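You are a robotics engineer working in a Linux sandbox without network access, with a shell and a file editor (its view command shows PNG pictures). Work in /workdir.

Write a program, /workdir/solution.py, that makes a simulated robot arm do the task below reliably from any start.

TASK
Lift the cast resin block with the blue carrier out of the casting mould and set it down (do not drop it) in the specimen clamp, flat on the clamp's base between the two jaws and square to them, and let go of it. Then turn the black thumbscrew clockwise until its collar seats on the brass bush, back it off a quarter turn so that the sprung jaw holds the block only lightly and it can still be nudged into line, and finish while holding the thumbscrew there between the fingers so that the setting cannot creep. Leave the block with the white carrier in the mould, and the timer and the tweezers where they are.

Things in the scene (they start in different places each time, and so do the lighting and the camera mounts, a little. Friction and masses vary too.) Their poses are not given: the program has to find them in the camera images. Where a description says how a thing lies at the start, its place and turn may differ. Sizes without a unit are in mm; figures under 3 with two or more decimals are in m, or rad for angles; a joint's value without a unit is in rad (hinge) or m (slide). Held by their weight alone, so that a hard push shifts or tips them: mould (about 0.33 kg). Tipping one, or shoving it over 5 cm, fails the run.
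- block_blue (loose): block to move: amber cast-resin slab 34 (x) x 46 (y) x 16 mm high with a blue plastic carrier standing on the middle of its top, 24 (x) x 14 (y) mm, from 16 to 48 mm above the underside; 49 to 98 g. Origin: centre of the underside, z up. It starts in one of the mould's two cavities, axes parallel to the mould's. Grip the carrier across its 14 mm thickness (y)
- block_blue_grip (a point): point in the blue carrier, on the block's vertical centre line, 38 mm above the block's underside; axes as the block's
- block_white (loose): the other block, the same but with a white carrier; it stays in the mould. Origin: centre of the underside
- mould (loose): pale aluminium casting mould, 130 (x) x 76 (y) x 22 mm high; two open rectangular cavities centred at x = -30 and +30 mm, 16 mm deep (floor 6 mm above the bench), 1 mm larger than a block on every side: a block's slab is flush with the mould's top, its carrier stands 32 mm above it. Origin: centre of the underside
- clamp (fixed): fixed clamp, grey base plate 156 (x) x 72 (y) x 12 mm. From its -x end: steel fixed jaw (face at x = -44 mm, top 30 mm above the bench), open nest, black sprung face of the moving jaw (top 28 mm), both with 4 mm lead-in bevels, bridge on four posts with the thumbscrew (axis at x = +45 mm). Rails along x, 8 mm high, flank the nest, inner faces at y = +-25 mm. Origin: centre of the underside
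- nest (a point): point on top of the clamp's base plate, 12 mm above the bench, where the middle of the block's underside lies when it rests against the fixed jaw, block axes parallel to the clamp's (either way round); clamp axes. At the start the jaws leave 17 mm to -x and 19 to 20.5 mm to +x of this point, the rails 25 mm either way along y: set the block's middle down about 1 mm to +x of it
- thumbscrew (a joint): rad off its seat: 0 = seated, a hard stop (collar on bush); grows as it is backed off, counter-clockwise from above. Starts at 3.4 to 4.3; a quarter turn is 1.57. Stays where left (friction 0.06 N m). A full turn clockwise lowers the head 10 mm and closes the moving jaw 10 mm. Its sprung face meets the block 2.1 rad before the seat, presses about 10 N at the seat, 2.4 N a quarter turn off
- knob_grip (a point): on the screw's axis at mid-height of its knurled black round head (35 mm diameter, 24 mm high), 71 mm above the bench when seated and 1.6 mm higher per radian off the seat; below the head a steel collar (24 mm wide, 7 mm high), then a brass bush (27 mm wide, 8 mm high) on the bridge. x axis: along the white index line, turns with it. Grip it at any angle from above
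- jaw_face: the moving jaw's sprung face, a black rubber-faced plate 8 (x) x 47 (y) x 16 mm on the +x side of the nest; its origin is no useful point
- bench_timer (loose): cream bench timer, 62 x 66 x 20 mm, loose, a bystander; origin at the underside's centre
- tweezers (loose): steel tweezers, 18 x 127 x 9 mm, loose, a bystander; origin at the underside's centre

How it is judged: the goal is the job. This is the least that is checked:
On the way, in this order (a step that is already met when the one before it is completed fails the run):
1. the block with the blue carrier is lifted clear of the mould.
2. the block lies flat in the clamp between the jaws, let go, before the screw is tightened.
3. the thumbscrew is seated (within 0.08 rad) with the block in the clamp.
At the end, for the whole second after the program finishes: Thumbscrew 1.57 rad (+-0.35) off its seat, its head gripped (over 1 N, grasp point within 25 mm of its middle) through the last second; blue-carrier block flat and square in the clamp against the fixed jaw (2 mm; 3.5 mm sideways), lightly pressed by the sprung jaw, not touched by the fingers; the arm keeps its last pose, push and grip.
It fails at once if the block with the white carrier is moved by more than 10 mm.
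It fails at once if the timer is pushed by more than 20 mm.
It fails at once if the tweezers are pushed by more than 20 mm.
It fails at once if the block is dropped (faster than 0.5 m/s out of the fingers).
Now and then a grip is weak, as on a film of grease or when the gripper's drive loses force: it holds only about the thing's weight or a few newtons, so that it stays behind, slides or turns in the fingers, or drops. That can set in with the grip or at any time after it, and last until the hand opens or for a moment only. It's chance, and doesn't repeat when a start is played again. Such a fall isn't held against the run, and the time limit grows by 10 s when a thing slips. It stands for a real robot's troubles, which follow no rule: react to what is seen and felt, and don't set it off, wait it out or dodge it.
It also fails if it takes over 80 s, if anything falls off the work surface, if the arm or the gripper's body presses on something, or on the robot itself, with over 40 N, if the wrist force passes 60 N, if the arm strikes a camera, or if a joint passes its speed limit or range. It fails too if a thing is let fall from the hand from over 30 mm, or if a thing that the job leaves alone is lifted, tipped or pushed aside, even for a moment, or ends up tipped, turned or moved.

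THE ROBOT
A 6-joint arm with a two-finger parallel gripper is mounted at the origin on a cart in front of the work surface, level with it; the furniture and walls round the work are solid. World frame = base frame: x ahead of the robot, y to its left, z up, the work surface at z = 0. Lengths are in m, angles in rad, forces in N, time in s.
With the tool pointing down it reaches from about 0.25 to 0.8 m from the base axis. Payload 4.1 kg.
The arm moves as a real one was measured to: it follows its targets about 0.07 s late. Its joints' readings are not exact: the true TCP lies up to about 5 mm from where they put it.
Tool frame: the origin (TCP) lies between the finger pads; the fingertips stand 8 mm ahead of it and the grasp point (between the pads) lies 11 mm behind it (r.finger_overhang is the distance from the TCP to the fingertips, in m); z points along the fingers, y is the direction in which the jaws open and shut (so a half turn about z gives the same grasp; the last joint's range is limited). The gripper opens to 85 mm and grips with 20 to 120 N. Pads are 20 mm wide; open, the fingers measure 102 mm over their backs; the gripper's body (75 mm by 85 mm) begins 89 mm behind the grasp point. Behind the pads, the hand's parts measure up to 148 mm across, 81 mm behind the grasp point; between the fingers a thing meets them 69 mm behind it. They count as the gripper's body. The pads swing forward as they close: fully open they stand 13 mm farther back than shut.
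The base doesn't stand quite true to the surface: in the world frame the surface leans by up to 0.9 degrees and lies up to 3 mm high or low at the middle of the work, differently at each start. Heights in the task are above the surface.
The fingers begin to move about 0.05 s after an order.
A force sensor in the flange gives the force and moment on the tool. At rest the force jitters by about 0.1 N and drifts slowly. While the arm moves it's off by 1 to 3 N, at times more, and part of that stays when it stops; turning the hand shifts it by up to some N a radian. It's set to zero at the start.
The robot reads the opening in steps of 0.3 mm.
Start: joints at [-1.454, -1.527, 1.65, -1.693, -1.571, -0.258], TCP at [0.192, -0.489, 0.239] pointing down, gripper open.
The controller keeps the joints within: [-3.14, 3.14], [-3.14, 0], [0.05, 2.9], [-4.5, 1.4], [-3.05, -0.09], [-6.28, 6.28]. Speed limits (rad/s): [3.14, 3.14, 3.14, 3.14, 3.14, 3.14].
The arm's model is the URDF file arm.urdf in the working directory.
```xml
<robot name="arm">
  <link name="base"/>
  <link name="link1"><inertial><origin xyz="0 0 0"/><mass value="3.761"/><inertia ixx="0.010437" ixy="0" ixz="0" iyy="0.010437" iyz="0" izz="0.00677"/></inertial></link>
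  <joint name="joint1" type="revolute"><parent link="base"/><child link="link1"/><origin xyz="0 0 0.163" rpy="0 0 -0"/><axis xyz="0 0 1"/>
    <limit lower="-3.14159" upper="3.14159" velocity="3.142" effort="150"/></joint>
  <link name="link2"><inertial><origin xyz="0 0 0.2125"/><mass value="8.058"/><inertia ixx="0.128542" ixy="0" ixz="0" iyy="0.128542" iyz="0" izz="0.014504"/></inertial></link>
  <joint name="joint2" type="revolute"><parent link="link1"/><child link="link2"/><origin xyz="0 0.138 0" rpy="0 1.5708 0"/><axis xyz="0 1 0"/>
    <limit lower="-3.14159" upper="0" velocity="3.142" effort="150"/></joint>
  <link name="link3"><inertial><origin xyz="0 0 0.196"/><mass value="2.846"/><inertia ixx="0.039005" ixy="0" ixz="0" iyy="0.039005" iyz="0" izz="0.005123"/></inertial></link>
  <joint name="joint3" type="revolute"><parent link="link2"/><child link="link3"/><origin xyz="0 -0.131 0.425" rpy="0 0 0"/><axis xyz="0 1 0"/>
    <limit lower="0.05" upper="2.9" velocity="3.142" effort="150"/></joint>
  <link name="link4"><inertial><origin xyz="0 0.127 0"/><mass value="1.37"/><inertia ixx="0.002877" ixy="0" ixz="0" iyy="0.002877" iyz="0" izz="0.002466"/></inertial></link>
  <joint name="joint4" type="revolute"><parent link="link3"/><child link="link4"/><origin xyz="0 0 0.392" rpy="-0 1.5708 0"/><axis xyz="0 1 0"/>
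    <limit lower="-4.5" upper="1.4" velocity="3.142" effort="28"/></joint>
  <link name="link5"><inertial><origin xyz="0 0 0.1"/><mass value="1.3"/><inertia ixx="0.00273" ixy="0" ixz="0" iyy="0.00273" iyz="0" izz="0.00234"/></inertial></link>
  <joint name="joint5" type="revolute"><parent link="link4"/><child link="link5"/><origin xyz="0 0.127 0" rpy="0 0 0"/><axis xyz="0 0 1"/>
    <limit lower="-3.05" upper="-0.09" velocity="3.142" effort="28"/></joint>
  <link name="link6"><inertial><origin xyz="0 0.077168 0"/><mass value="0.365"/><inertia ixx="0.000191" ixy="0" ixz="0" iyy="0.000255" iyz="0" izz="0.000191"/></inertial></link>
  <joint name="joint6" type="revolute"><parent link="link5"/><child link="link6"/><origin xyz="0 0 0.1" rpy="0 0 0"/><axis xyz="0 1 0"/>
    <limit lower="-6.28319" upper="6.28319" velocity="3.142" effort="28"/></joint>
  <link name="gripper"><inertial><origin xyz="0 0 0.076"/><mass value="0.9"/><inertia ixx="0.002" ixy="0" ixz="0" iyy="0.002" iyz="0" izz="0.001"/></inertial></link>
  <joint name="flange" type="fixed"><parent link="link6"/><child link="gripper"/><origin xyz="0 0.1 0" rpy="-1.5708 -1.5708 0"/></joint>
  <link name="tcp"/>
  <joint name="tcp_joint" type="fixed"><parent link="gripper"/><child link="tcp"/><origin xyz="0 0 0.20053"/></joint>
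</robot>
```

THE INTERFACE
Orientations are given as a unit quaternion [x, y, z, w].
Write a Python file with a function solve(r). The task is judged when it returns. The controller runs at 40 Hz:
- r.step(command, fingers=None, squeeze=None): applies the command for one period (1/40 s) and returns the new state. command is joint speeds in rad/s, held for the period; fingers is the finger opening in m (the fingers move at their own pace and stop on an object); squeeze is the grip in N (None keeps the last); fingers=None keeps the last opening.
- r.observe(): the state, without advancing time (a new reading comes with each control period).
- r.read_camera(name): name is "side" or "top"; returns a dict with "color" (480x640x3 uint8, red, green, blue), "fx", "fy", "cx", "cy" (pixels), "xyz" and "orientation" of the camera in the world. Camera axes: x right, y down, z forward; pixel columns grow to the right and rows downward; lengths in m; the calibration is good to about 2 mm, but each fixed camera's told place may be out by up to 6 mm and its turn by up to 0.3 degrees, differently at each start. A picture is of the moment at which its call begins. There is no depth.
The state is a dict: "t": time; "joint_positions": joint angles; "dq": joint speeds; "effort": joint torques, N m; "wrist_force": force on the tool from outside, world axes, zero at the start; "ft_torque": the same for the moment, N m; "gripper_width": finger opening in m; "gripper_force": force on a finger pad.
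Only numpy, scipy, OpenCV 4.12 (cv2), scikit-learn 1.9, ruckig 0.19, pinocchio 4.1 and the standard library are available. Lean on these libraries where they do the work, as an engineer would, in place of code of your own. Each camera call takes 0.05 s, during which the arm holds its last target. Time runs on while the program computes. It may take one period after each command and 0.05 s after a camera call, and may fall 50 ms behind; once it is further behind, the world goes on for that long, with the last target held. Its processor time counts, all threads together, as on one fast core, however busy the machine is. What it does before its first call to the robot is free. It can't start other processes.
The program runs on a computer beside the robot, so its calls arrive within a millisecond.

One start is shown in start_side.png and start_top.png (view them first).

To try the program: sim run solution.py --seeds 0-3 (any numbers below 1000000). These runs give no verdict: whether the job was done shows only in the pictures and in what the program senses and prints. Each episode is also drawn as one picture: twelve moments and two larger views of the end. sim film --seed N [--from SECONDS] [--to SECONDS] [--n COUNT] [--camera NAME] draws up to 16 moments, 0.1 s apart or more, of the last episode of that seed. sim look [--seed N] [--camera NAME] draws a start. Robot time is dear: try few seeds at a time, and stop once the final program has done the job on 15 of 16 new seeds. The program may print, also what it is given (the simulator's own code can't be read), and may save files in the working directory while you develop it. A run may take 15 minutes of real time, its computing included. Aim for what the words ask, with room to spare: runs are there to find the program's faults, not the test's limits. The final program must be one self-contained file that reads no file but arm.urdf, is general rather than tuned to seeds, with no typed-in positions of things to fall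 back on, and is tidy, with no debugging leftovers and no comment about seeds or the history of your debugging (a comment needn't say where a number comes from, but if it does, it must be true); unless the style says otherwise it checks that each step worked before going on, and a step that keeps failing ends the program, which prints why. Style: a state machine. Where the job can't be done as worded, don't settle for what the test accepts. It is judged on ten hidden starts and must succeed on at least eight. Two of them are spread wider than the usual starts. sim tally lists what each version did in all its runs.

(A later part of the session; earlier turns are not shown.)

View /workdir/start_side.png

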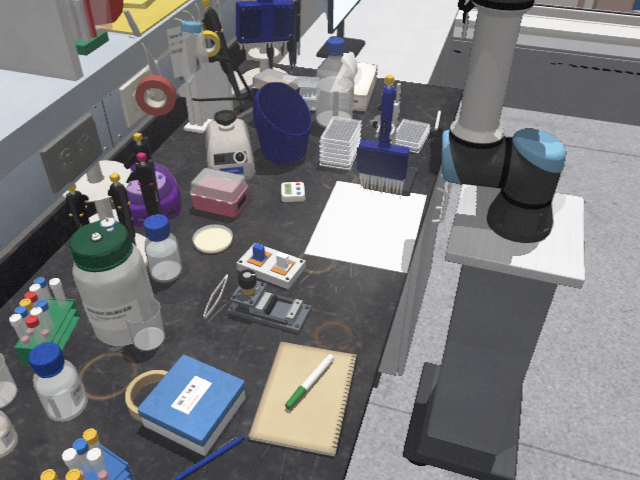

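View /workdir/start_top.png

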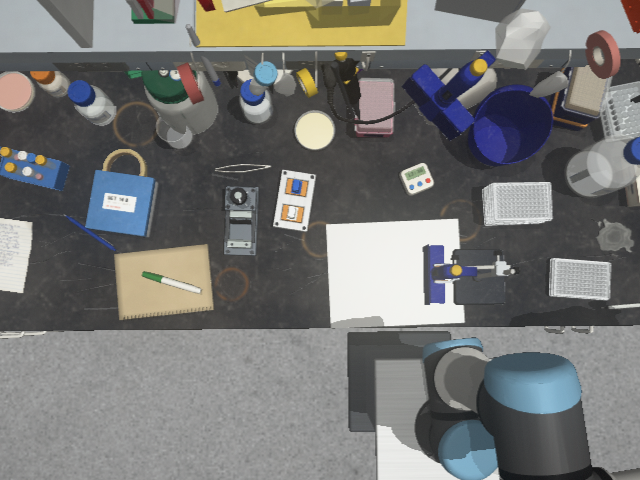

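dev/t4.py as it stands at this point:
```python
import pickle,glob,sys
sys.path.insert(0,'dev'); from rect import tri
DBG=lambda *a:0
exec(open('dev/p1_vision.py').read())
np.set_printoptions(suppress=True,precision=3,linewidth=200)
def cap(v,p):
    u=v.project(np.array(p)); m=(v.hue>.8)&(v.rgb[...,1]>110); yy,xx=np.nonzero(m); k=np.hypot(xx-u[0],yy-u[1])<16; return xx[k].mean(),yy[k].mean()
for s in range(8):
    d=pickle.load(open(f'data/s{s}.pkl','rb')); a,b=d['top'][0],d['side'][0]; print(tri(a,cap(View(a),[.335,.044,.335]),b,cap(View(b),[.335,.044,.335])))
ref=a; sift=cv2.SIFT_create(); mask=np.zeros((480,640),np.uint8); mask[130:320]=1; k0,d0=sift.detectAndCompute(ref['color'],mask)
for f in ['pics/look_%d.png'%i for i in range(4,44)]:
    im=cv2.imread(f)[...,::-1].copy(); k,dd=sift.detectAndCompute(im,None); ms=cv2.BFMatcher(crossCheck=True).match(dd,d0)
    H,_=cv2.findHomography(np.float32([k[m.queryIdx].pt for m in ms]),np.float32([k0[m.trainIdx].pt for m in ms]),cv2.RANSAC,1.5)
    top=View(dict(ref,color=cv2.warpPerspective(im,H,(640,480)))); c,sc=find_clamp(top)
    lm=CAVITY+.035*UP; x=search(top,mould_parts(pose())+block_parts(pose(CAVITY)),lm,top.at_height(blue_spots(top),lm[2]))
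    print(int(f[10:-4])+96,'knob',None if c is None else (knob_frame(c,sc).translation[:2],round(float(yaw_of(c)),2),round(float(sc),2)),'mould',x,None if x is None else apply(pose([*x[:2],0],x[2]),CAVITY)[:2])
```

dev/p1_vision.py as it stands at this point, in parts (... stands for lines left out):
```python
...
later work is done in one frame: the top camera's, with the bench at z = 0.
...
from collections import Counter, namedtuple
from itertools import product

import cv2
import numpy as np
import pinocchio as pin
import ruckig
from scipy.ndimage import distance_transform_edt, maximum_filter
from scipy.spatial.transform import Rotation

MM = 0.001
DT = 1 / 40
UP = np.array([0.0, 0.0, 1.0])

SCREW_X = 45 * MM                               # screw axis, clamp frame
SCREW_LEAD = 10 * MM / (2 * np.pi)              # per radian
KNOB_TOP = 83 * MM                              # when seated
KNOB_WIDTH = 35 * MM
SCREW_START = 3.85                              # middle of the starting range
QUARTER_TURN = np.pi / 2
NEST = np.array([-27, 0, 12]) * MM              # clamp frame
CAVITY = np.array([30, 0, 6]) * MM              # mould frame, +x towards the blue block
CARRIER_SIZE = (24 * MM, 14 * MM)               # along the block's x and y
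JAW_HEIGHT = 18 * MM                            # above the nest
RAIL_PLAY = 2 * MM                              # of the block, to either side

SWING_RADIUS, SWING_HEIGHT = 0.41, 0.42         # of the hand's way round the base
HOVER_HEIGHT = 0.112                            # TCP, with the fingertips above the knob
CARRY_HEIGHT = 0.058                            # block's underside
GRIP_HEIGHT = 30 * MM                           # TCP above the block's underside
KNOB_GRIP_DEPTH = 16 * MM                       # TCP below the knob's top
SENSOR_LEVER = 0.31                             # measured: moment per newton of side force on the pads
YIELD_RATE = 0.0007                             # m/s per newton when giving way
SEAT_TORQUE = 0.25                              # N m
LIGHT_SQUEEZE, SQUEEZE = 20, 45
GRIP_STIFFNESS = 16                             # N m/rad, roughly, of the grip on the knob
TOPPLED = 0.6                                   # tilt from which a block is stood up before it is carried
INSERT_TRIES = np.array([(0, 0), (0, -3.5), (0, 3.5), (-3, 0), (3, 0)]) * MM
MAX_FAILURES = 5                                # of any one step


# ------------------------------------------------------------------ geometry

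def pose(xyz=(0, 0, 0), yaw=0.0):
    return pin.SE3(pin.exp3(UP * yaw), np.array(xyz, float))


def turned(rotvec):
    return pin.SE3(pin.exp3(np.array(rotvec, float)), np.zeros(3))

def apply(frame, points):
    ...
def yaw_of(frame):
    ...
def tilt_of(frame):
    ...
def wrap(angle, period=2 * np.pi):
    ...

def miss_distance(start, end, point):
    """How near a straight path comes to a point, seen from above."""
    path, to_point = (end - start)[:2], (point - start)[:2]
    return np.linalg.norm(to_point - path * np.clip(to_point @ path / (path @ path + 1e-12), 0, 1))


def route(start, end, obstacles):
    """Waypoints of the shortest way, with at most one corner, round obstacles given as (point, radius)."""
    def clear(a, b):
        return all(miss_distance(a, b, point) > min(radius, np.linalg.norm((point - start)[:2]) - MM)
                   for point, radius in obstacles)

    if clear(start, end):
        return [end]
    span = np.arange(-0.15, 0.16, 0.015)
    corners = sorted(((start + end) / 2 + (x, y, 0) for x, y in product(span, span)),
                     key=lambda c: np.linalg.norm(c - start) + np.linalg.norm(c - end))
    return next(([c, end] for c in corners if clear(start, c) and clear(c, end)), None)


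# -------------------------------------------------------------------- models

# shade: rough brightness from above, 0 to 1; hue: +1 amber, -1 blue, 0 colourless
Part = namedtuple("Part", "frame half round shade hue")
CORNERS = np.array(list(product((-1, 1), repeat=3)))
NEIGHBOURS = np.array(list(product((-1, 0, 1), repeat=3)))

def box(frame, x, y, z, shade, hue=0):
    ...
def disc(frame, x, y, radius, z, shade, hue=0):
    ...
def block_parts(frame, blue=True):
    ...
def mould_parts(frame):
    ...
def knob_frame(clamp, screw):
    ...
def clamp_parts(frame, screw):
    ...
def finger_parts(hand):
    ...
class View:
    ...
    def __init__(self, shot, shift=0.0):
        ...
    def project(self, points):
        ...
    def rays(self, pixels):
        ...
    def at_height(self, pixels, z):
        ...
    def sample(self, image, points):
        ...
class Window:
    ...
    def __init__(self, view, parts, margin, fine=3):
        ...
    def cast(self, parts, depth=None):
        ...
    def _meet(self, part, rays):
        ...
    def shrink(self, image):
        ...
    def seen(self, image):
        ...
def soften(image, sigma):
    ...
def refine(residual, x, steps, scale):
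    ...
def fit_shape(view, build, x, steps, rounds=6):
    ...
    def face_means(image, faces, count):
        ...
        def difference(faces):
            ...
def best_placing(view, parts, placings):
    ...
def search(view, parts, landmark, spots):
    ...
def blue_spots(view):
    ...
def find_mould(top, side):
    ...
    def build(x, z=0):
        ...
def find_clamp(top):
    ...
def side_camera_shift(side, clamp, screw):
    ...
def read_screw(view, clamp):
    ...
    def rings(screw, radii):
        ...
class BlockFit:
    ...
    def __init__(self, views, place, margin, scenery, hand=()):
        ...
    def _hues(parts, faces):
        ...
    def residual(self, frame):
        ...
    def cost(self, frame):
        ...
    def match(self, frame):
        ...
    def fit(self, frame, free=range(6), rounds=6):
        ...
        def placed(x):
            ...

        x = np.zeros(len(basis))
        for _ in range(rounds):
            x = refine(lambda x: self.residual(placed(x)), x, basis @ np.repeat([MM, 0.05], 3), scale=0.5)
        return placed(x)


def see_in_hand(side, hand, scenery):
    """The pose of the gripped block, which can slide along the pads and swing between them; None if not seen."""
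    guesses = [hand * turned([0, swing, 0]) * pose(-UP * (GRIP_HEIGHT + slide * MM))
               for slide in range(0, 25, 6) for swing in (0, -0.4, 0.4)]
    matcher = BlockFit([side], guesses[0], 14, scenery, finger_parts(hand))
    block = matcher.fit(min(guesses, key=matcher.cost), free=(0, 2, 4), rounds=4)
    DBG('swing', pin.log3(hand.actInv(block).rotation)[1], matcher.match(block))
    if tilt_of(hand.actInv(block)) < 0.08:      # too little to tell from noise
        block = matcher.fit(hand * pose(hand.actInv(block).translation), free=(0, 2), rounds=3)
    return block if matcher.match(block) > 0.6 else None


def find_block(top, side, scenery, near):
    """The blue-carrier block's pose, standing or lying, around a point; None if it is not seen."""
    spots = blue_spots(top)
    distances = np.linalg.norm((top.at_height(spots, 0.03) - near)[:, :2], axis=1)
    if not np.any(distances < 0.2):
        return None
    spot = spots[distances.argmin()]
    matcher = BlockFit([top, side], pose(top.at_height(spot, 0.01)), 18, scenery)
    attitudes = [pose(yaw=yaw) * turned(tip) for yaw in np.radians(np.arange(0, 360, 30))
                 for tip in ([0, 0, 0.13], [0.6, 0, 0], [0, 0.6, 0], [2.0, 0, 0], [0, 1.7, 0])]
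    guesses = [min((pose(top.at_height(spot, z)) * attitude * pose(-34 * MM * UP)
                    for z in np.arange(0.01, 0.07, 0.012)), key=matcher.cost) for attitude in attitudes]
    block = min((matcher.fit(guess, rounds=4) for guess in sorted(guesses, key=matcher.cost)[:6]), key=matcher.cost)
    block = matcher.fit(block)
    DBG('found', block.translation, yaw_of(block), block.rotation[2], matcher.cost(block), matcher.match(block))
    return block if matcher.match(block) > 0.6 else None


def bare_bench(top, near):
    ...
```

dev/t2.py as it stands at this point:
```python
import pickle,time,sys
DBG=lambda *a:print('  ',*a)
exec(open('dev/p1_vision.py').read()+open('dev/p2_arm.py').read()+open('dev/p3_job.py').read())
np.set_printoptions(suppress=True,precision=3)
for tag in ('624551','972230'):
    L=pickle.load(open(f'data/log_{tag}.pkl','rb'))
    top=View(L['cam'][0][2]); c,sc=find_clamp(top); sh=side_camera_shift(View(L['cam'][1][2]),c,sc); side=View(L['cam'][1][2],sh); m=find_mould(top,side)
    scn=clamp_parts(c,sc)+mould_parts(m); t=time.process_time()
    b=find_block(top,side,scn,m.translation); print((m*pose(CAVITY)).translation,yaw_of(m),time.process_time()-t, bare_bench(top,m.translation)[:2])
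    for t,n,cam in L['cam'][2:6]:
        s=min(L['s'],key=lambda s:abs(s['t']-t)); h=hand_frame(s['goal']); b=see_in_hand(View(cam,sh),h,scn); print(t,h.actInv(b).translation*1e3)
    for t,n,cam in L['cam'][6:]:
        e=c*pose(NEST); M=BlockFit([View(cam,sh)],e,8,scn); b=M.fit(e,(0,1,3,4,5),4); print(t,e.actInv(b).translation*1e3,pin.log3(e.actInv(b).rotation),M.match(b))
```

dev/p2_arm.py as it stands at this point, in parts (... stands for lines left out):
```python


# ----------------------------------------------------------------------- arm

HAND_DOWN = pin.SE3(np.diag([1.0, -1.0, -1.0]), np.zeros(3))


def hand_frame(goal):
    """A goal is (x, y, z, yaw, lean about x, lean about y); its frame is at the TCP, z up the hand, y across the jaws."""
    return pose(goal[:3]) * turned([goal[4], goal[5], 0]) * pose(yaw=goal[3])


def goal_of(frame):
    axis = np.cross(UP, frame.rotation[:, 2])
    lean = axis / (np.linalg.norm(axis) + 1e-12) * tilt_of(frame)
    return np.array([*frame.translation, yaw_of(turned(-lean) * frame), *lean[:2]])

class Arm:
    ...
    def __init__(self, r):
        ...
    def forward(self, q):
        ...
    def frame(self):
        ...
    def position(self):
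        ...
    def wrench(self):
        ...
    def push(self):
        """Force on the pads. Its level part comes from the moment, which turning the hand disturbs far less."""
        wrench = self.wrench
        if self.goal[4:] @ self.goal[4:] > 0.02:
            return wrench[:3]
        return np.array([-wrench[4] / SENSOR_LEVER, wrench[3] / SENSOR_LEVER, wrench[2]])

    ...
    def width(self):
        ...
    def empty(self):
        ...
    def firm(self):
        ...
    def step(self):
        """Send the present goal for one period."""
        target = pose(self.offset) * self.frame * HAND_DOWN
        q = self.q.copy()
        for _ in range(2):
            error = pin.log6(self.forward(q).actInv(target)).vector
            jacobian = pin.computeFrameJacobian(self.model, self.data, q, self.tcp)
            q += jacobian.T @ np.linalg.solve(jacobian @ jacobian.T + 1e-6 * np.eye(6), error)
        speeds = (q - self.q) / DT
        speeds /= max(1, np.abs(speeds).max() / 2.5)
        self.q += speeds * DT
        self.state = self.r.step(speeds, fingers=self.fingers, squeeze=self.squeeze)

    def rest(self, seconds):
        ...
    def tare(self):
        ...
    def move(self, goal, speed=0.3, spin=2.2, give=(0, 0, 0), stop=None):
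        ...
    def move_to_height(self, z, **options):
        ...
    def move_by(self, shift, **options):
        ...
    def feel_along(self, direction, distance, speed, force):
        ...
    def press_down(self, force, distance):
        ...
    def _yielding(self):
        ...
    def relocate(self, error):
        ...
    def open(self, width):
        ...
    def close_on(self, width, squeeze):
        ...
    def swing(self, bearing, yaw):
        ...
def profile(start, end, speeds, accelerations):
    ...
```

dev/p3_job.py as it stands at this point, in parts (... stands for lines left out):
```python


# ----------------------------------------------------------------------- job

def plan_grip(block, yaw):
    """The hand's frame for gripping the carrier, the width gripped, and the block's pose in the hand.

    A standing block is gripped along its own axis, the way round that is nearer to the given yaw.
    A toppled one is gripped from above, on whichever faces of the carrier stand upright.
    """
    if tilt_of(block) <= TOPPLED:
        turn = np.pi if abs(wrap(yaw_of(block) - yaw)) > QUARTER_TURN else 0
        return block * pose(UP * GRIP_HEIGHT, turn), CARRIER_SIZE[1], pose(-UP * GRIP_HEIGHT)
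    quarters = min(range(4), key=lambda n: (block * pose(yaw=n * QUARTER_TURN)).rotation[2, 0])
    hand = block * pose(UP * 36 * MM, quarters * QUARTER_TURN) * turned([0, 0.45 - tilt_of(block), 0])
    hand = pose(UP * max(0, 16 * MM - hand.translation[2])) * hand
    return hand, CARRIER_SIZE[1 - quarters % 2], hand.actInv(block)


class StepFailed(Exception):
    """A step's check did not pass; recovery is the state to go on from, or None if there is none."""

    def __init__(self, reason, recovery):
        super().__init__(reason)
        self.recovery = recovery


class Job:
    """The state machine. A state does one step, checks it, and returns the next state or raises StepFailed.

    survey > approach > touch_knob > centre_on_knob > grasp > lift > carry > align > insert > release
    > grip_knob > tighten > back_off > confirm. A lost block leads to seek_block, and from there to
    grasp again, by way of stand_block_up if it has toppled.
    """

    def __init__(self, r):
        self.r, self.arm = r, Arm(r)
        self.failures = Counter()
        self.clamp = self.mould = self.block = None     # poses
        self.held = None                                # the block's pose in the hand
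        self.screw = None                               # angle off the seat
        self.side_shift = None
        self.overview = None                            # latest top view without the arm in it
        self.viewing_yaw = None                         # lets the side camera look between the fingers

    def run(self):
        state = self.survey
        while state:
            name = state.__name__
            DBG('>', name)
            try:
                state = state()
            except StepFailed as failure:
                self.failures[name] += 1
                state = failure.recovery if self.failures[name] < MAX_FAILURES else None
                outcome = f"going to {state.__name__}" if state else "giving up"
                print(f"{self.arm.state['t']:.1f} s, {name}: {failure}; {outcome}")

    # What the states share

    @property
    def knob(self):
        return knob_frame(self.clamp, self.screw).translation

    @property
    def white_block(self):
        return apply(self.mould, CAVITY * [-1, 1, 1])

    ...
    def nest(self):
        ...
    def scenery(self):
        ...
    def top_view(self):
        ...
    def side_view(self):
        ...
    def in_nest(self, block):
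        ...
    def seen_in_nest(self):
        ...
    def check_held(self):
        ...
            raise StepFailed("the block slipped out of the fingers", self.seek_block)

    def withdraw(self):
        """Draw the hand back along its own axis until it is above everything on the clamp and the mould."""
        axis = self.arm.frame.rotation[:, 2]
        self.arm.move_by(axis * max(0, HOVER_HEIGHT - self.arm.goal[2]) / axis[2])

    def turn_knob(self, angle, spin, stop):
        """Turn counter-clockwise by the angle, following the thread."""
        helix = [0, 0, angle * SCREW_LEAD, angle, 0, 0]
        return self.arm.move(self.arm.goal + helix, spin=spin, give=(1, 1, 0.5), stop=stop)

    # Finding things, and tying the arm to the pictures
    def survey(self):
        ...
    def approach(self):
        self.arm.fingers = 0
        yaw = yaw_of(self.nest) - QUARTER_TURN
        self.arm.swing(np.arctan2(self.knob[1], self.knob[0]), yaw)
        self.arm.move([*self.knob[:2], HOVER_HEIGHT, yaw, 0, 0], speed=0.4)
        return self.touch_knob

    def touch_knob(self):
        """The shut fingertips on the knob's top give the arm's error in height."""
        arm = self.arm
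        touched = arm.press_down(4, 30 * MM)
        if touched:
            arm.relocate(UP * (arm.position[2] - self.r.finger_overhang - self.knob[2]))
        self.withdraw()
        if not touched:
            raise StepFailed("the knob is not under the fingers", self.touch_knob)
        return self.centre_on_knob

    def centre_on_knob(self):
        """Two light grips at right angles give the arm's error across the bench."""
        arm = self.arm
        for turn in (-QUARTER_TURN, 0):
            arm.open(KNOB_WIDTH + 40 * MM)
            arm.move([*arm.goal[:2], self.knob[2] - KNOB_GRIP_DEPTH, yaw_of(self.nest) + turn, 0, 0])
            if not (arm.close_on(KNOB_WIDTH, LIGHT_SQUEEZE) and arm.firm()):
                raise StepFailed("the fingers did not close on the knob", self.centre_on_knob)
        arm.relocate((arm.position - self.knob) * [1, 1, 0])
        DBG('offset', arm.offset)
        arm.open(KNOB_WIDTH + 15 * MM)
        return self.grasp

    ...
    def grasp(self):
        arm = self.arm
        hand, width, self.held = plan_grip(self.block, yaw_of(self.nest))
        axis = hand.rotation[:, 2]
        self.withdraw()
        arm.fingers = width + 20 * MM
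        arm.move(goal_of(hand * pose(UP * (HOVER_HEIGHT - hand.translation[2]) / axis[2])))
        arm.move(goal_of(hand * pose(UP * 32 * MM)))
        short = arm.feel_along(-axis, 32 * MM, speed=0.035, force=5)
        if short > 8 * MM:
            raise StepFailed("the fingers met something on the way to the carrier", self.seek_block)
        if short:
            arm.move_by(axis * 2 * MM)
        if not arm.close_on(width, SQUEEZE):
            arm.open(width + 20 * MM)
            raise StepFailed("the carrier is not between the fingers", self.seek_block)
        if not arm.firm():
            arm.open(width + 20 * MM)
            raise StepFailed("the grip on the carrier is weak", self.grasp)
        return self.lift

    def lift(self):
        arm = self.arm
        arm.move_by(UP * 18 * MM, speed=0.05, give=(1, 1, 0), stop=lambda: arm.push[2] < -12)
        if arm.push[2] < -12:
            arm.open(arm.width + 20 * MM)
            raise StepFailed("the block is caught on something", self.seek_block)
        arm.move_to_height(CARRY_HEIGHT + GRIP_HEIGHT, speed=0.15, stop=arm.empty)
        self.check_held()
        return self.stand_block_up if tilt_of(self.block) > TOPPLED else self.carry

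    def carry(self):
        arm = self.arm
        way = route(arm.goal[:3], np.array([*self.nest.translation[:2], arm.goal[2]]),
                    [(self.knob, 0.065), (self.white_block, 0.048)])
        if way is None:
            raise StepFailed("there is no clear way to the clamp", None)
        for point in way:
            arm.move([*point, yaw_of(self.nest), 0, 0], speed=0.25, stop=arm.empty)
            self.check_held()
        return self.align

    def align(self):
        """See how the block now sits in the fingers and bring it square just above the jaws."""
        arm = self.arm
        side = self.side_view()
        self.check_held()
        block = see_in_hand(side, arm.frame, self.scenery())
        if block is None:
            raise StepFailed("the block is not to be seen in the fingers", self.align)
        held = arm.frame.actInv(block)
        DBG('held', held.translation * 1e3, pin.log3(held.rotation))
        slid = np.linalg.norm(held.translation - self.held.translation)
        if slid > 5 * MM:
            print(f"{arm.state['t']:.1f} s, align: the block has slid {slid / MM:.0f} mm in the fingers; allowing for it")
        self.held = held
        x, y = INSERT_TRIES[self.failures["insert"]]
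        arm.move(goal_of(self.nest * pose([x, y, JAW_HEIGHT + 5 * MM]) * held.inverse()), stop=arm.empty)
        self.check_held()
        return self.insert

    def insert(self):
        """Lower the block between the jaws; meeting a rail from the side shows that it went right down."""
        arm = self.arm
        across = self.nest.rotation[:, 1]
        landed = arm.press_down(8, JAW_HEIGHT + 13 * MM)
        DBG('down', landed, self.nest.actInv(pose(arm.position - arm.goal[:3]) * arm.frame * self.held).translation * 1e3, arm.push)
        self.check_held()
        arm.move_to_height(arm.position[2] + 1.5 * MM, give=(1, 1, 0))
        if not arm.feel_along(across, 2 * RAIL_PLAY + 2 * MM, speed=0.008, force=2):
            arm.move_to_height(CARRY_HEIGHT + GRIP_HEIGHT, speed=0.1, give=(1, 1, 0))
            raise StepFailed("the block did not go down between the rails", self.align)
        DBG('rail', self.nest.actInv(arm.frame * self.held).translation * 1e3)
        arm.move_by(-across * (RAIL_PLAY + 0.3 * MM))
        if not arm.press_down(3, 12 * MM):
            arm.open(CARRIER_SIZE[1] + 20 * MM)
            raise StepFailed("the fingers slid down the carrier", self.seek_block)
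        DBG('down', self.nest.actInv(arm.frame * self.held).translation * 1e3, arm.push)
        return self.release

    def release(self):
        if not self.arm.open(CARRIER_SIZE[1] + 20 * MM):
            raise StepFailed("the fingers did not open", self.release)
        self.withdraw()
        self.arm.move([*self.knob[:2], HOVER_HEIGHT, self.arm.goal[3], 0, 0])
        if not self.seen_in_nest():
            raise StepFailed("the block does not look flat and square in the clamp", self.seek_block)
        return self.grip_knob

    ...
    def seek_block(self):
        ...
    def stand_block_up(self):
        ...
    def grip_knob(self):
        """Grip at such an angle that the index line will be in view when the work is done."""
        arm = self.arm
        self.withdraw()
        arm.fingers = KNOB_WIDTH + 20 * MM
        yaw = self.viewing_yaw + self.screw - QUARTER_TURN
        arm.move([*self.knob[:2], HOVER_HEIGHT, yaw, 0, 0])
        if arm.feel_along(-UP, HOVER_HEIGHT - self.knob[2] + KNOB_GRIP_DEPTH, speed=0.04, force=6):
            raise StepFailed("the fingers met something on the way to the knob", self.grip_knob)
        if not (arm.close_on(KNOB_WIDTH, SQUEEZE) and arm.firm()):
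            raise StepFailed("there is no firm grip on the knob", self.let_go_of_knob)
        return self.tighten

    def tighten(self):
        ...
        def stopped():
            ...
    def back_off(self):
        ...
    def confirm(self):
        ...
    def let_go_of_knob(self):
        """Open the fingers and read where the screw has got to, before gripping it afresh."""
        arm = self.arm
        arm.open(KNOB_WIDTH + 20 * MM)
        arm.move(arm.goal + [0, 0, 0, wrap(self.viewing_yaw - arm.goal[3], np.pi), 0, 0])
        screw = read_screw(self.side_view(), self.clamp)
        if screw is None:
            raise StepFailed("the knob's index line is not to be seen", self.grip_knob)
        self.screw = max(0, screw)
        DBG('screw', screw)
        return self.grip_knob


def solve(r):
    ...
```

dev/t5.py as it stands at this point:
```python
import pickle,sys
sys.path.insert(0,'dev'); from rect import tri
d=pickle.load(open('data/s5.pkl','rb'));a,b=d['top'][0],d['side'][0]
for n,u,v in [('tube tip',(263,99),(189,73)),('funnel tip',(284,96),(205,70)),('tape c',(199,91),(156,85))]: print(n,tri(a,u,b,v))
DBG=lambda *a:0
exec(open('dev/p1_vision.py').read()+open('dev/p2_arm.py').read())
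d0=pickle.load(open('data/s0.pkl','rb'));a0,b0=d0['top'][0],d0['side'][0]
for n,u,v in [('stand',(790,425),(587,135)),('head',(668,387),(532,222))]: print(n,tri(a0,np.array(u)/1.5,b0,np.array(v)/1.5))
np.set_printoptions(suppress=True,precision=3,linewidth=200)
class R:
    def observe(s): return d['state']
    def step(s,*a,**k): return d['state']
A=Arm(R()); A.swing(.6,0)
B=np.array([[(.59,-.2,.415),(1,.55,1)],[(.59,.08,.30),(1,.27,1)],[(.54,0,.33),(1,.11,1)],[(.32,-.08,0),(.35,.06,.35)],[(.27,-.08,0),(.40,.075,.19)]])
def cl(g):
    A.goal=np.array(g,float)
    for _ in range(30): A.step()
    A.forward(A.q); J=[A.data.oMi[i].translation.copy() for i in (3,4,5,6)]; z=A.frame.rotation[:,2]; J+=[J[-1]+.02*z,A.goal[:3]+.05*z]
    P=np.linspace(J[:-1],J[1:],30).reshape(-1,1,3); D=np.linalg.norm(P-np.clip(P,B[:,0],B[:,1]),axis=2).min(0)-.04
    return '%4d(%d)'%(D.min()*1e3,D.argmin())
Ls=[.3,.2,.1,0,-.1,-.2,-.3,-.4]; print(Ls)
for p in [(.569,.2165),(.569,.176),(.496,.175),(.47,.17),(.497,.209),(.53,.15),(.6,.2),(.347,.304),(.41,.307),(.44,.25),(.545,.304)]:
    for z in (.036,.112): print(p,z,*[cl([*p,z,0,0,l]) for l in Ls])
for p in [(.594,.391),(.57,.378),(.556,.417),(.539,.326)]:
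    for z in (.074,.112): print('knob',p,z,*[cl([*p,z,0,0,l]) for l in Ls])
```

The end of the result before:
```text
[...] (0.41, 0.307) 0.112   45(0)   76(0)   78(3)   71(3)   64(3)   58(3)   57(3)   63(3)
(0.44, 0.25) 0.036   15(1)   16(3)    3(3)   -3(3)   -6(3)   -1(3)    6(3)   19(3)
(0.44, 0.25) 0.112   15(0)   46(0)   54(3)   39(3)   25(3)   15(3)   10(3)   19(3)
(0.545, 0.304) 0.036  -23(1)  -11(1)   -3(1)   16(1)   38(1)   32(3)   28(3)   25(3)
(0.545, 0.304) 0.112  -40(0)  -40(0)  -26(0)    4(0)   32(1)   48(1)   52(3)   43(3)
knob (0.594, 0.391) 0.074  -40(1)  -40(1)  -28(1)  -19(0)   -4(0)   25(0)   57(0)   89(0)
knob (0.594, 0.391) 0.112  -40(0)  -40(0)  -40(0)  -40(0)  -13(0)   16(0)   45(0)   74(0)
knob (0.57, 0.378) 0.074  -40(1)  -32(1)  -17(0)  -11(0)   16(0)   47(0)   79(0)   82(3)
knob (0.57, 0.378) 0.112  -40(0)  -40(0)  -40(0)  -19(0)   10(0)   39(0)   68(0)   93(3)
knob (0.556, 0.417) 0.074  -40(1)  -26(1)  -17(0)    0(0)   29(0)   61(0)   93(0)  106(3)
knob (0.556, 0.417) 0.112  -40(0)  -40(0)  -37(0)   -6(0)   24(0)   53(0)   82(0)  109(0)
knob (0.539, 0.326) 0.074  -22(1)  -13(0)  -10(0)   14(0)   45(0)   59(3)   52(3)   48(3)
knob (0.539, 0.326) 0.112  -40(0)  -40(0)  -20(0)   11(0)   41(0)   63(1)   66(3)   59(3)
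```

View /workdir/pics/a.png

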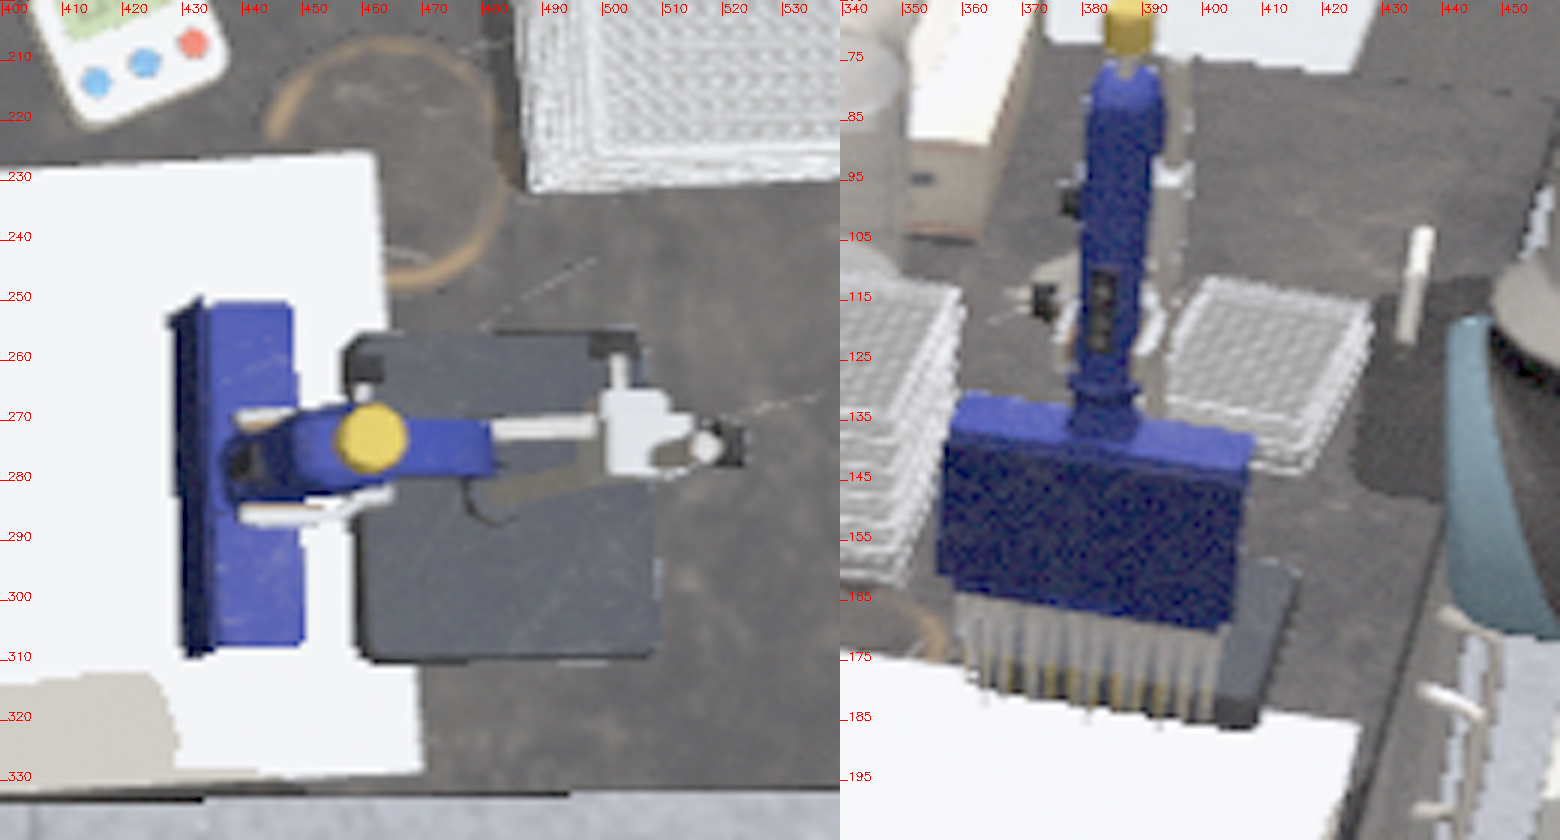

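```bash
cd /workdir; python3 dev/t4.py | tail -40 > data/layouts.txt; python3 - <<'E'
s=open('dev/p1_vision.py').read()
a=s.index('def route'); b=s.index('# -------------------------------------------------------------------- models')
s=s[:a]+'''def route(start, end, obstacles):
    """Waypoints of a short level way with few corners round obstacles, each given as (point, radius)."""
    nodes = [start, end] + [apply(pose([*point[:2], start[2]], angle), [1.1 * radius, 0, 0])
                            for point, radius in obstacles for angle in np.radians(np.arange(0, 360, 30))]
    costs = [[np.linalg.norm(a - b) + 0.05 + 20 * sum(max(0, radius - miss_distance(a, b, point))
                                                      for point, radius in obstacles)
              for a in nodes] for b in nodes]
    _, towards_end = shortest_path(np.array(costs), indices=1, return_predecessors=True)
    way = [towards_end[0]]
    while way[-1] != 1:
        way.append(towards_end[way[-1]])
    return [nodes[i] for i in way]


'''+s[b:]
s=s.replace("from scipy.spatial.transform","from scipy.sparse.csgraph import shortest_path\nfrom scipy.spatial.distance import cdist\nfrom scipy.spatial.transform")
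s=s.replace("KNOB_GRIP_DEPTH = 16","KNOB_GRIP_DEPTH = 23")
s=s.replace('''

# ------------------------------------------------------------------ geometry''','''
# Keep-out capsules (end, end, radius) round the room's fixed fittings that reach to wrist height.
KEEP_OUT = [
    ((0.333, 0.047, 0.100), (0.333, 0.047, 0.336), 0.012),      # pipette stand
    ((0.333, 0.050, 0.290), (0.335, -0.067, 0.260), 0.018),
    ((0.280, 0.055, 0.160), (0.385, 0.055, 0.160), 0.025),
    ((0.603, 0.205, 0.325), (0.640, 0.245, 0.530), 0.010),      # things hung on the shelf's edge
    ((0.565, 0.060, 0.390), (0.610, 0.115, 0.390), 0.030),
    ((0.565, 0.060, 0.450), (0.610, 0.115, 0.450), 0.030),
    ((0.615, 0.250, 0.460), (0.615, 0.490, 0.460), 0.025),
    ((0.612, 0.250, 0.510), (0.612, 0.490, 0.510), 0.025),
]
LINK_RADIUS = 0.04
CLEARANCE = 0.03                                # wanted from the keep-out capsules


# ------------------------------------------------------------------ geometry''')
a=s.index('def see_in_hand'); b=s.index('def find_block')
s=s[:a]+'''def see_in_hand(side, hand, held, scenery):
    """The block's present pose in the hand, given that it may have slid and swung between the pads; None if not seen."""
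    guesses = [hand * turned([0, swing, 0]) * held * pose(-UP * slide * MM)
               for slide in range(-6, 25, 6) for swing in (0, -0.35, 0.35)]
    matcher = BlockFit([side], hand * held, 14, scenery, finger_parts(hand))
    block = matcher.fit(min(guesses, key=matcher.cost), free=(0, 2, 4), rounds=4)
    change = (hand * held).actInv(block)
    DBG('swing', pin.log3(change.rotation)[1], matcher.match(block))
    if tilt_of(change) < 0.1:                   # too little to tell from noise
        block = matcher.fit(hand * held * pose(change.translation), free=(0, 2), rounds=3)
    return hand.actInv(block) if matcher.match(block) > 0.55 else None


'''+s[b:]
open('dev/p1_vision.py','w').write(s)

s=open('dev/p2_arm.py').read()
a=s.index('    def step'); b=s.index('        speeds /= max')
s=s[:a]+'''    def inverse(self, goal, rounds):
        target = pose(self.offset) * hand_frame(goal) * HAND_DOWN
        q = self.q.copy()
        for _ in range(rounds):
            error = self.forward(q).actInv(target)
            jacobian = pin.computeFrameJacobian(self.model, self.data, q, self.tcp)
            q += jacobian.T @ np.linalg.solve(jacobian @ jacobian.T + 1e-6 * np.eye(6),
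                                              np.r_[error.translation, pin.log3(error.rotation)])
        return q

    def clearance(self, goal):
        """The gap that a goal leaves between the keep-out capsules and the arm, from the elbow on."""
        tcp = self.forward(self.inverse(goal, 5))
        joints = [self.data.oMi[i].translation for i in (3, 4, 5, 6)]
        joints += list(apply(tcp, [[0, 0, -0.33], [0, 0, -0.1]]))
        points = np.linspace(joints[:-1], joints[1:], 25).reshape(-1, 3)
        return (cdist(points, KEEP_OUT_POINTS) - KEEP_OUT_RADII).min() - LINK_RADIUS

    def best_lean(self, goals_at):
        """The least lean at which all of goals_at(lean) have the wanted clearance, or else the one with the most."""
        gaps = {}
        for lean in LEANS:
            gaps[lean] = min(self.clearance(goal) for goal in goals_at(lean))
            if gaps[lean] >= CLEARANCE:
                break
        return max(gaps, key=lambda lean: gaps[lean] - 0.03 * abs(lean))

    def leaned_clear(self, goal):
        """The goal, leaned towards or away from the shelf as far as is needed."""
        about_y = np.eye(6)[5]
        return goal + about_y * self.best_lean(lambda lean: [goal + about_y * lean])

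    def step(self):
        """Send the present goal for one period."""
        speeds = (self.inverse(self.goal, 2) - self.q) / DT
'''+s[b:]
s=s.replace('''np.zeros(3))


def hand_frame''','''np.zeros(3))
KEEP_OUT_POINTS = np.vstack([np.linspace(a, b, 20) for a, b, _ in KEEP_OUT])
KEEP_OUT_RADII = np.repeat([radius for _, _, radius in KEEP_OUT], 20)
LEANS = sorted(np.arange(-18, 13) * 0.02, key=abs)


def hand_frame''')
a=s.index('        """Force on the pads'); b=s.index('    @property\n    def width')
s=s[:a]+'''        """Force on the pads. The part across the hand comes from the moment, which turning disturbs far less."""
        wrench, axis = self.wrench, self.frame.rotation[:, 2]
        return np.cross(axis, wrench[3:]) / SENSOR_LEVER + axis * (wrench[:3] @ axis)

'''+s[b:]
open('dev/p2_arm.py','w').write(s)

s=open('dev/p3_job.py').read()
a=s.index('def plan_grip'); b=s.index('class StepFailed')
s=s[:a]+'''def plan_grip(block, yaw, lean):
    """The hand's frame for gripping the carrier, the width gripped, and the block's pose in the hand.

    A standing block is gripped along its own axis, the way round that is nearer to the given yaw.
    A toppled one is gripped from above, on whichever faces of the carrier stand upright.
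    In both cases the hand is then leaned about the line between the pads.
    """
    if tilt_of(block) <= TOPPLED:
        quarters = 2 * int(abs(wrap(yaw_of(block) - yaw)) > QUARTER_TURN)
        height, pitch = GRIP_HEIGHT + 8 * MM * abs(lean), lean
    else:
        quarters = min(range(4), key=lambda n: (block * pose(yaw=n * QUARTER_TURN)).rotation[2, 0])
        height, pitch = 36 * MM, 0.45 - tilt_of(block) + lean
    block = block * pose(yaw=quarters * QUARTER_TURN)
    hand = block * pose(UP * height) * turned([0, pitch, 0])
    hand = pose(UP * max(0, 16 * MM - hand.translation[2])) * hand      # fingertips off the bench
    return hand, CARRIER_SIZE[1 - quarters % 2], hand.actInv(block)


'''+s[b:]
a=s.index('        """Draw the hand back'); b=s.index('    def turn_knob')
s=s[:a]+'''        """Raise the hand above everything on the clamp and the mould, first leaning out from under the shelf."""
        arm = self.arm
        rise = HOVER_HEIGHT - arm.goal[2]
        if rise > MM:
            end = arm.leaned_clear(np.r_[apply(arm.frame, UP * rise / arm.frame.rotation[2, 2]), arm.goal[3:]])
            if end[5] < arm.goal[5]:
                arm.move(np.r_[0.8 * arm.goal[:3] + 0.2 * end[:3], end[3:]])
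            arm.move(end)

    def hover_over_knob(self, yaw):
        self.arm.move(self.arm.leaned_clear([*self.knob[:2], HOVER_HEIGHT, yaw, 0, 0]), speed=0.4)

'''+s[b:]
s=s.replace("self.arm.move([*self.knob[:2], HOVER_HEIGHT, yaw, 0, 0], speed=0.4)","self.hover_over_knob(yaw)")
s=s.replace("self.arm.move([*self.knob[:2], HOVER_HEIGHT, self.arm.goal[3], 0, 0])","self.hover_over_knob(self.knob_yaw)")
s=s.replace('''        """Grip at such an angle that the index line will be in view when the work is done."""
''','').replace('''        yaw = self.viewing_yaw + self.screw - QUARTER_TURN
        arm.move([*self.knob[:2], HOVER_HEIGHT, yaw, 0, 0])
        if arm.feel_along(-UP, HOVER_HEIGHT - self.knob[2] + KNOB_GRIP_DEPTH, speed=0.04, force=6):
            raise StepFailed("the fingers met something on the way to the knob", self.grip_knob)
''','''        self.hover_over_knob(self.knob_yaw)
        if arm.feel_along(-UP, HOVER_HEIGHT - self.knob[2] + KNOB_ENTRY_DEPTH, speed=0.04, force=6):
            raise StepFailed("the fingers met something on the way to the knob", self.grip_knob)
        arm.move([*self.knob - UP * KNOB_GRIP_DEPTH, self.knob_yaw, 0, 0])
''').replace("        arm.fingers = KNOB_WIDTH + 20 * MM\n","        arm.open(KNOB_WIDTH + 20 * MM)\n")
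s=s.replace('''    @property
    def white_block''','''    @property
    def knob_yaw(self):
        """The yaw at which to grip the knob so that its index line is in view when the work is done."""
        return self.viewing_yaw + self.screw - QUARTER_TURN

    @property
    def white_block''')
s=s.replace('''            arm.relocate(UP * (arm.position[2] - self.r.finger_overhang - self.knob[2]))''','''            tips = self.r.finger_overhang + FINGER_THICKNESS * np.sin(tilt_of(arm.frame))
            arm.relocate(UP * (arm.position[2] - tips - self.knob[2]))''')
s=s.replace('''        for turn in (-QUARTER_TURN, 0):
            arm.open(KNOB_WIDTH + 40 * MM)
''','''        for turn in (-QUARTER_TURN, 0):
            arm.open(KNOB_WIDTH + 40 * MM)
            arm.move_to_height(min(arm.goal[2], self.knob[2] - KNOB_ENTRY_DEPTH))
''')
s=s.replace('''        hand, width, self.held = plan_grip(self.block, yaw_of(self.nest))
''','''
        def grip_and_lift(lean):
            hand, _, _ = plan_grip(self.block, yaw_of(self.nest), lean)
            return goal_of(hand), goal_of(pose(UP * DRAW_OUT) * hand)

        hand, width, self.held = plan_grip(self.block, yaw_of(self.nest), arm.best_lean(grip_and_lift))
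        DBG('grip', goal_of(hand), arm.clearance(goal_of(hand)))
''').replace("arm.move(goal_of(hand * pose(UP * (HOVER_HEIGHT - hand.translation[2]) / axis[2])))","arm.move(arm.leaned_clear(goal_of(hand * pose(UP * (HOVER_HEIGHT - hand.translation[2]) / axis[2]))))")
s=s.replace("arm.move_by(UP * 18 * MM,","arm.move_by(UP * DRAW_OUT,").replace("arm.move_to_height(CARRY_HEIGHT + GRIP_HEIGHT, speed=0.15, stop=arm.empty)","arm.move(arm.leaned_clear([*arm.goal[:2], CARRY_HEIGHT, *arm.goal[3:]]), speed=0.15, stop=arm.empty)")
s=s.replace("arm.move([*point, yaw_of(self.nest), 0, 0], speed","arm.move(arm.leaned_clear([*point, yaw_of(self.nest), 0, 0]), speed")
s=s.replace('''        block = see_in_hand(side, arm.frame, self.scenery())
        if block is None:''','''        held = see_in_hand(side, arm.frame, self.held, self.scenery())
        if held is None:''').replace("        held = arm.frame.actInv(block)\n","").replace("DBG('held', held.translation * 1e3,","DBG('held', (held.translation - self.held.translation) * 1e3,")
s=s.replace("        across = self.nest.rotation[:, 1]\n","        across, above_jaws = self.nest.rotation[:, 1], arm.goal[2]\n").replace("arm.move_to_height(CARRY_HEIGHT + GRIP_HEIGHT, speed=0.1,","arm.move_to_height(above_jaws + 10 * MM, speed=0.06,")
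open('dev/p3_job.py','w').write(s)
s=open('dev/p1_vision.py').read()
s=s.replace("CARRY_HEIGHT = 0.058                            # block's underside","CARRY_HEIGHT = 0.09                             # TCP, with the block above the white carrier\nDRAW_OUT = 18 * MM                              # lift that frees a block from its cavity")
s=s.replace("KNOB_GRIP_DEPTH = 23 * MM                       # TCP below the knob's top\n","KNOB_GRIP_DEPTH = 23 * MM                       # TCP below the knob's top\nKNOB_ENTRY_DEPTH = 16 * MM                      # the same, where the hand starts to straighten up\nFINGER_THICKNESS = 6 * MM\n")
open('dev/p1_vision.py','w').write(s)
E
cat > dev/dry.py <<'E'
import pickle,sys,re,time
DBG=lambda *a:0
exec(open('dev/p1_vision.py').read()+open('dev/p2_arm.py').read()+open('dev/p3_job.py').read())
np.set_printoptions(suppress=True,precision=3,linewidth=200)
st=pickle.load(open('data/s5.pkl','rb'))['state']
class R:
    finger_overhang=.008
    def __init__(s): s.s=dict(st); s.s['joint_positions']=st['joint_positions'].copy(); s.c={}; s.v=0
    def observe(s): return s.s
    def step(s,v,**k):
        s.s['joint_positions']+=v*DT; s.s['t']+=DT; A=s.A; tcp=A.forward(A.q); s.v=max(s.v,abs(v).max())
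        assert np.all(A.q>A.model.lowerPositionLimit+.05) and np.all(A.q<A.model.upperPositionLimit-.05),A.q
        J=[A.data.oMi[i].translation for i in (3,4,5,6)]+list(apply(tcp,[[0,0,-.32],[0,0,-.04]]))
        c=(cdist(np.linspace(J[:-1],J[1:],40).reshape(-1,3),KEEP_OUT_POINTS)-KEEP_OUT_RADII).min()-.04
        s.c[s.n]=min(s.c.get(s.n,1),c); return s.s
Arm.press_down=lambda s,f,d:(s.move_by(-UP*.014),True)[1]; Arm.close_on=Arm.open=Arm.firm=lambda *a:True; Arm.empty=lambda s:False; Arm.relocate=lambda *a:0
Job.side_view=lambda s:0; Job.seen_in_nest=lambda s:True; see_in_hand=lambda s,h,held,sc:held
def insert(s): s.arm.move_by(-UP*.023)
Job.insert=insert
for l in open('data/layouts.txt'):
    v=list(map(float,re.findall(r'-?\d+\.?\d*',l))); r=R(); j=Job(r); r.A=j.arm
    j.clamp=pose([v[1],v[2],0],v[3])*pose([-.045,0,0]); j.screw=v[4]; j.mould=pose([v[5],v[6],0],v[7]); j.block=j.mould*pose(CAVITY); j.viewing_yaw=-1.1
    for r.n in 'approach touch_knob centre_on_knob grasp lift carry align insert release grip_knob'.split(): getattr(j,r.n)()
    print(int(v[0]),j.knob[:2],j.block.translation[:2],'pitch %5.2f'%-pin.log3(j.held.rotation)[1],' '.join('%s %3d'%(k[:4],c*1e3) for k,c in r.c.items()),'v %.1f t %.1f'%(r.v,r.s['t']))
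E
python3 dev/dry.py
```

```text
100 [0.582 0.401] [0.56  0.216] pitch -0.08 appr  37 touc  37 cent  16 gras  16 lift  15 carr  30 alig  48 inse  82 rele  37 grip  15 v 2.3 t 18.2
101 [0.517 0.403] [0.504 0.235] pitch  0.08 appr  36 touc  36 cent  36 gras  28 lift  28 carr  34 alig  96 inse  96 rele  36 grip  36 v 2.3 t 17.0
102 [0.431 0.386] [0.573 0.212] pitch -0.12 appr  88 touc 121 cent 109 gras  14 lift  12 carr  26 alig 106 inse 101 rele 101 grip 109 v 2.4 t 17.8
103 [0.468 0.471] [0.569 0.187] pitch -0.10 appr  84 touc  84 cent  84 gras  13 lift  12 carr  27 alig 158 inse 153 rele  84 grip  84 v 2.2 t 17.4
104 [0.438 0.454] [0.556 0.329] pitch -0.00 appr  88 touc 114 cent 114 gras  27 lift  36 carr  39 alig 159 inse 153 rele 114 grip 114 v 2.3 t 17.9
105 [0.435 0.445] [0.347 0.304] pitch -0.00 appr  88 touc 117 cent 117 gras  50 lift  50 carr  64 alig 150 inse 144 rele 117 grip 117 v 2.3 t 16.6
106 [0.556 0.417] [0.518 0.299] pitch -0.00 appr  36 touc  36 cent  31 gras  31 lift  44 carr  44 alig  74 inse  85 rele  36 grip  30 v 2.2 t 16.9
107 [0.462 0.448] [0.417 0.313] pitch -0.00 appr  88 touc  90 cent  90 gras  48 lift  48 carr  70 alig 154 inse 148 rele  90 grip  90 v 2.3 t 16.4
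108 [0.523 0.451] [0.442 0.316] pitch -0.00 appr  37 touc  37 cent  37 gras  37 lift  51 carr  75 alig 105 inse 114 rele  37 grip  37 v 2.3 t 16.6
109 [0.463 0.451] [0.519 0.319] pitch -0.00 appr  88 touc  89 cent  89 gras  35 lift  43 carr  43 alig 153 inse 147 rele  89 grip  89 v 2.3 t 17.8
110 [0.474 0.438] [0.394 0.311] pitch -0.00 appr  78 touc  78 cent  78 gras  47 lift  47 carr  68 alig 142 inse 135 rele  78 grip  78 v 2.3 t 16.4
111 [0.485 0.452] [0.476 0.331] pitch -0.00 appr  67 touc  67 cent  67 gras  64 lift  64 carr  82 alig 142 inse 145 rele  67 grip  67 v 2.3 t 16.9
112 [0.444 0.457] [0.495 0.339] pitch -0.00 appr  88 touc 108 cent 108 gras  58 lift  64 carr  64 alig 153 inse 147 rele 108 grip 108 v 2.3 t 16.7
113 [0.507 0.371] [0.569 0.209] pitch -0.12 appr  46 touc  46 cent  46 gras  13 lift  13 carr  27 alig  80 inse  74 rele  46 grip  46 v 2.3 t 17.3
114 [0.51  0.421] [0.494 0.31 ] pitch -0.00 appr  43 touc  43 cent  43 gras  43 lift  54 carr  65 alig 117 inse 125 rele  43 grip  43 v 2.3 t 16.7
115 [0.578 0.415] [0.544 0.304] pitch -0.00 appr  34 touc  34 cent  18 gras  18 lift  38 carr  38 alig  52 inse  65 rele  34 grip  17 v 2.3 t 17.5
116 [0.456 0.45 ] [0.465 0.309] pitch -0.00 appr  88 touc  96 cent  96 gras  48 lift  48 carr  74 alig 141 inse 135 rele  96 grip  96 v 2.2 t 16.1
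117 [0.397 0.346] [0.556 0.299] pitch -0.00 appr  88 touc  96 cent  83 gras  26 lift  36 carr  38 alig  95 inse  90 rele  90 grip  83 v 2.3 t 18.6
118 [0.594 0.391] [0.575 0.209] pitch -0.12 appr  32 touc  32 cent  12 gras  12 lift  10 carr  24 alig  38 inse  84 rele  32 grip  11 v 2.2 t 18.1
119 [0.502 0.49 ] [0.485 0.344] pitch -0.00 appr  51 touc  51 cent  51 gras  51 lift  73 carr  74 alig 123 inse 131 rele  51 grip  51 v 2.2 t 16.2
120 [0.57  0.378] [0.503 0.182] pitch  0.10 appr  36 touc  36 cent  22 gras  20 lift  20 carr  32 alig  47 inse  47 rele  34 grip  20 v 2.2 t 18.6
121 [0.433 0.437] [0.561 0.18 ] pitch -0.06 appr  88 touc 119 cent 119 gras  14 lift  13 carr  27 alig 147 inse 141 rele 119 grip 119 v 2.3 t 18.1
122 [0.531 0.434] [0.439 0.312] pitch -0.00 appr  35 touc  35 cent  36 gras  36 lift  48 carr  72 alig  97 inse 107 rele  35 grip  35 v 2.3 t 16.7
123 [0.458 0.403] [0.499 0.273] pitch -0.00 appr  88 touc  94 cent  94 gras  33 lift  33 carr  61 alig 127 inse 120 rele  94 grip  94 v 2.3 t 16.8
124 [0.539 0.326] [0.557 0.22 ] pitch -0.08 appr  34 touc  34 cent  35 gras  16 lift  17 carr  32 alig  66 inse  58 rele  34 grip  34 v 2.2 t 17.3
125 [0.393 0.329] [0.497 0.249] pitch  0.08 appr  88 touc  85 cent  70 gras  31 lift  31 carr  34 alig  83 inse  77 rele  77 grip  70 v 2.3 t 17.3
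126 [0.517 0.435] [0.545 0.304] pitch -0.00 appr  37 touc  37 cent  37 gras  31 lift  37 carr  37 alig 110 inse 119 rele  37 grip  37 v 2.2 t 17.1
127 [0.591 0.403] [0.505 0.211] pitch  0.08 appr  35 touc  35 cent  13 gras  13 lift  21 carr  33 alig  36 inse  36 rele  33 grip  12 v 2.2 t 18.4
128 [0.481 0.379] [0.507 0.182] pitch  0.10 appr  71 touc  71 cent  71 gras  20 lift  20 carr  30 alig 110 inse 101 rele  71 grip  71 v 2.3 t 17.2
129 [0.472 0.436] [0.562 0.191] pitch -0.08 appr  80 touc  80 cent  80 gras  13 lift  13 carr  28 alig 142 inse 136 rele  80 grip  80 v 2.4 t 17.9
130 [0.444 0.449] [0.468 0.305] pitch -0.00 appr  88 touc 108 cent 108 gras  46 lift  46 carr  72 alig 155 inse 148 rele 108 grip 108 v 2.3 t 16.8
131 [0.48  0.427] [0.532 0.308] pitch -0.00 appr  72 touc  72 cent  72 gras  35 lift  37 carr  37 alig 131 inse 124 rele  72 grip  72 v 2.3 t 17.2
132 [0.529 0.463] [0.41  0.307] pitch -0.00 appr  37 touc  37 cent  38 gras  38 lift  44 carr  66 alig  98 inse 107 rele  37 grip  37 v 2.2 t 16.8
133 [0.473 0.439] [0.496 0.175] pitch  0.14 appr  79 touc  79 cent  79 gras  19 lift  21 carr  33 alig 119 inse 119 rele  79 grip  79 v 2.2 t 17.5
134 [0.413 0.39 ] [0.496 0.209] pitch  0.10 appr  88 touc 125 cent 112 gras  22 lift  22 carr  33 alig 122 inse 114 rele 114 grip 112 v 2.3 t 17.2
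135 [0.402 0.34 ] [0.5   0.319] pitch -0.00 appr  88 touc  92 cent  78 gras  53 lift  60 carr  37 alig  89 inse  84 rele  84 grip  78 v 2.3 t 17.7
136 [0.48  0.368] [0.499 0.245] pitch  0.10 appr  72 touc  72 cent  72 gras  32 lift  32 carr  39 alig 101 inse  93 rele  72 grip  72 v 2.2 t 16.6
137 [0.449 0.393] [0.568 0.206] pitch -0.10 appr  88 touc 103 cent 103 gras  13 lift  11 carr  26 alig 125 inse 119 rele 103 grip 103 v 2.4 t 17.9
138 [0.537 0.44 ] [0.386 0.339] pitch -0.00 appr  36 touc  36 cent  37 gras  37 lift  69 carr  88 alig  91 inse 101 rele  36 grip  36 v 2.3 t 16.9
139 [0.442 0.41 ] [0.499 0.181] pitch  0.12 appr  88 touc 110 cent 110 gras  22 lift  22 carr  31 alig 132 inse 124 rele 110 grip 110 v 2.2 t 17.8
```

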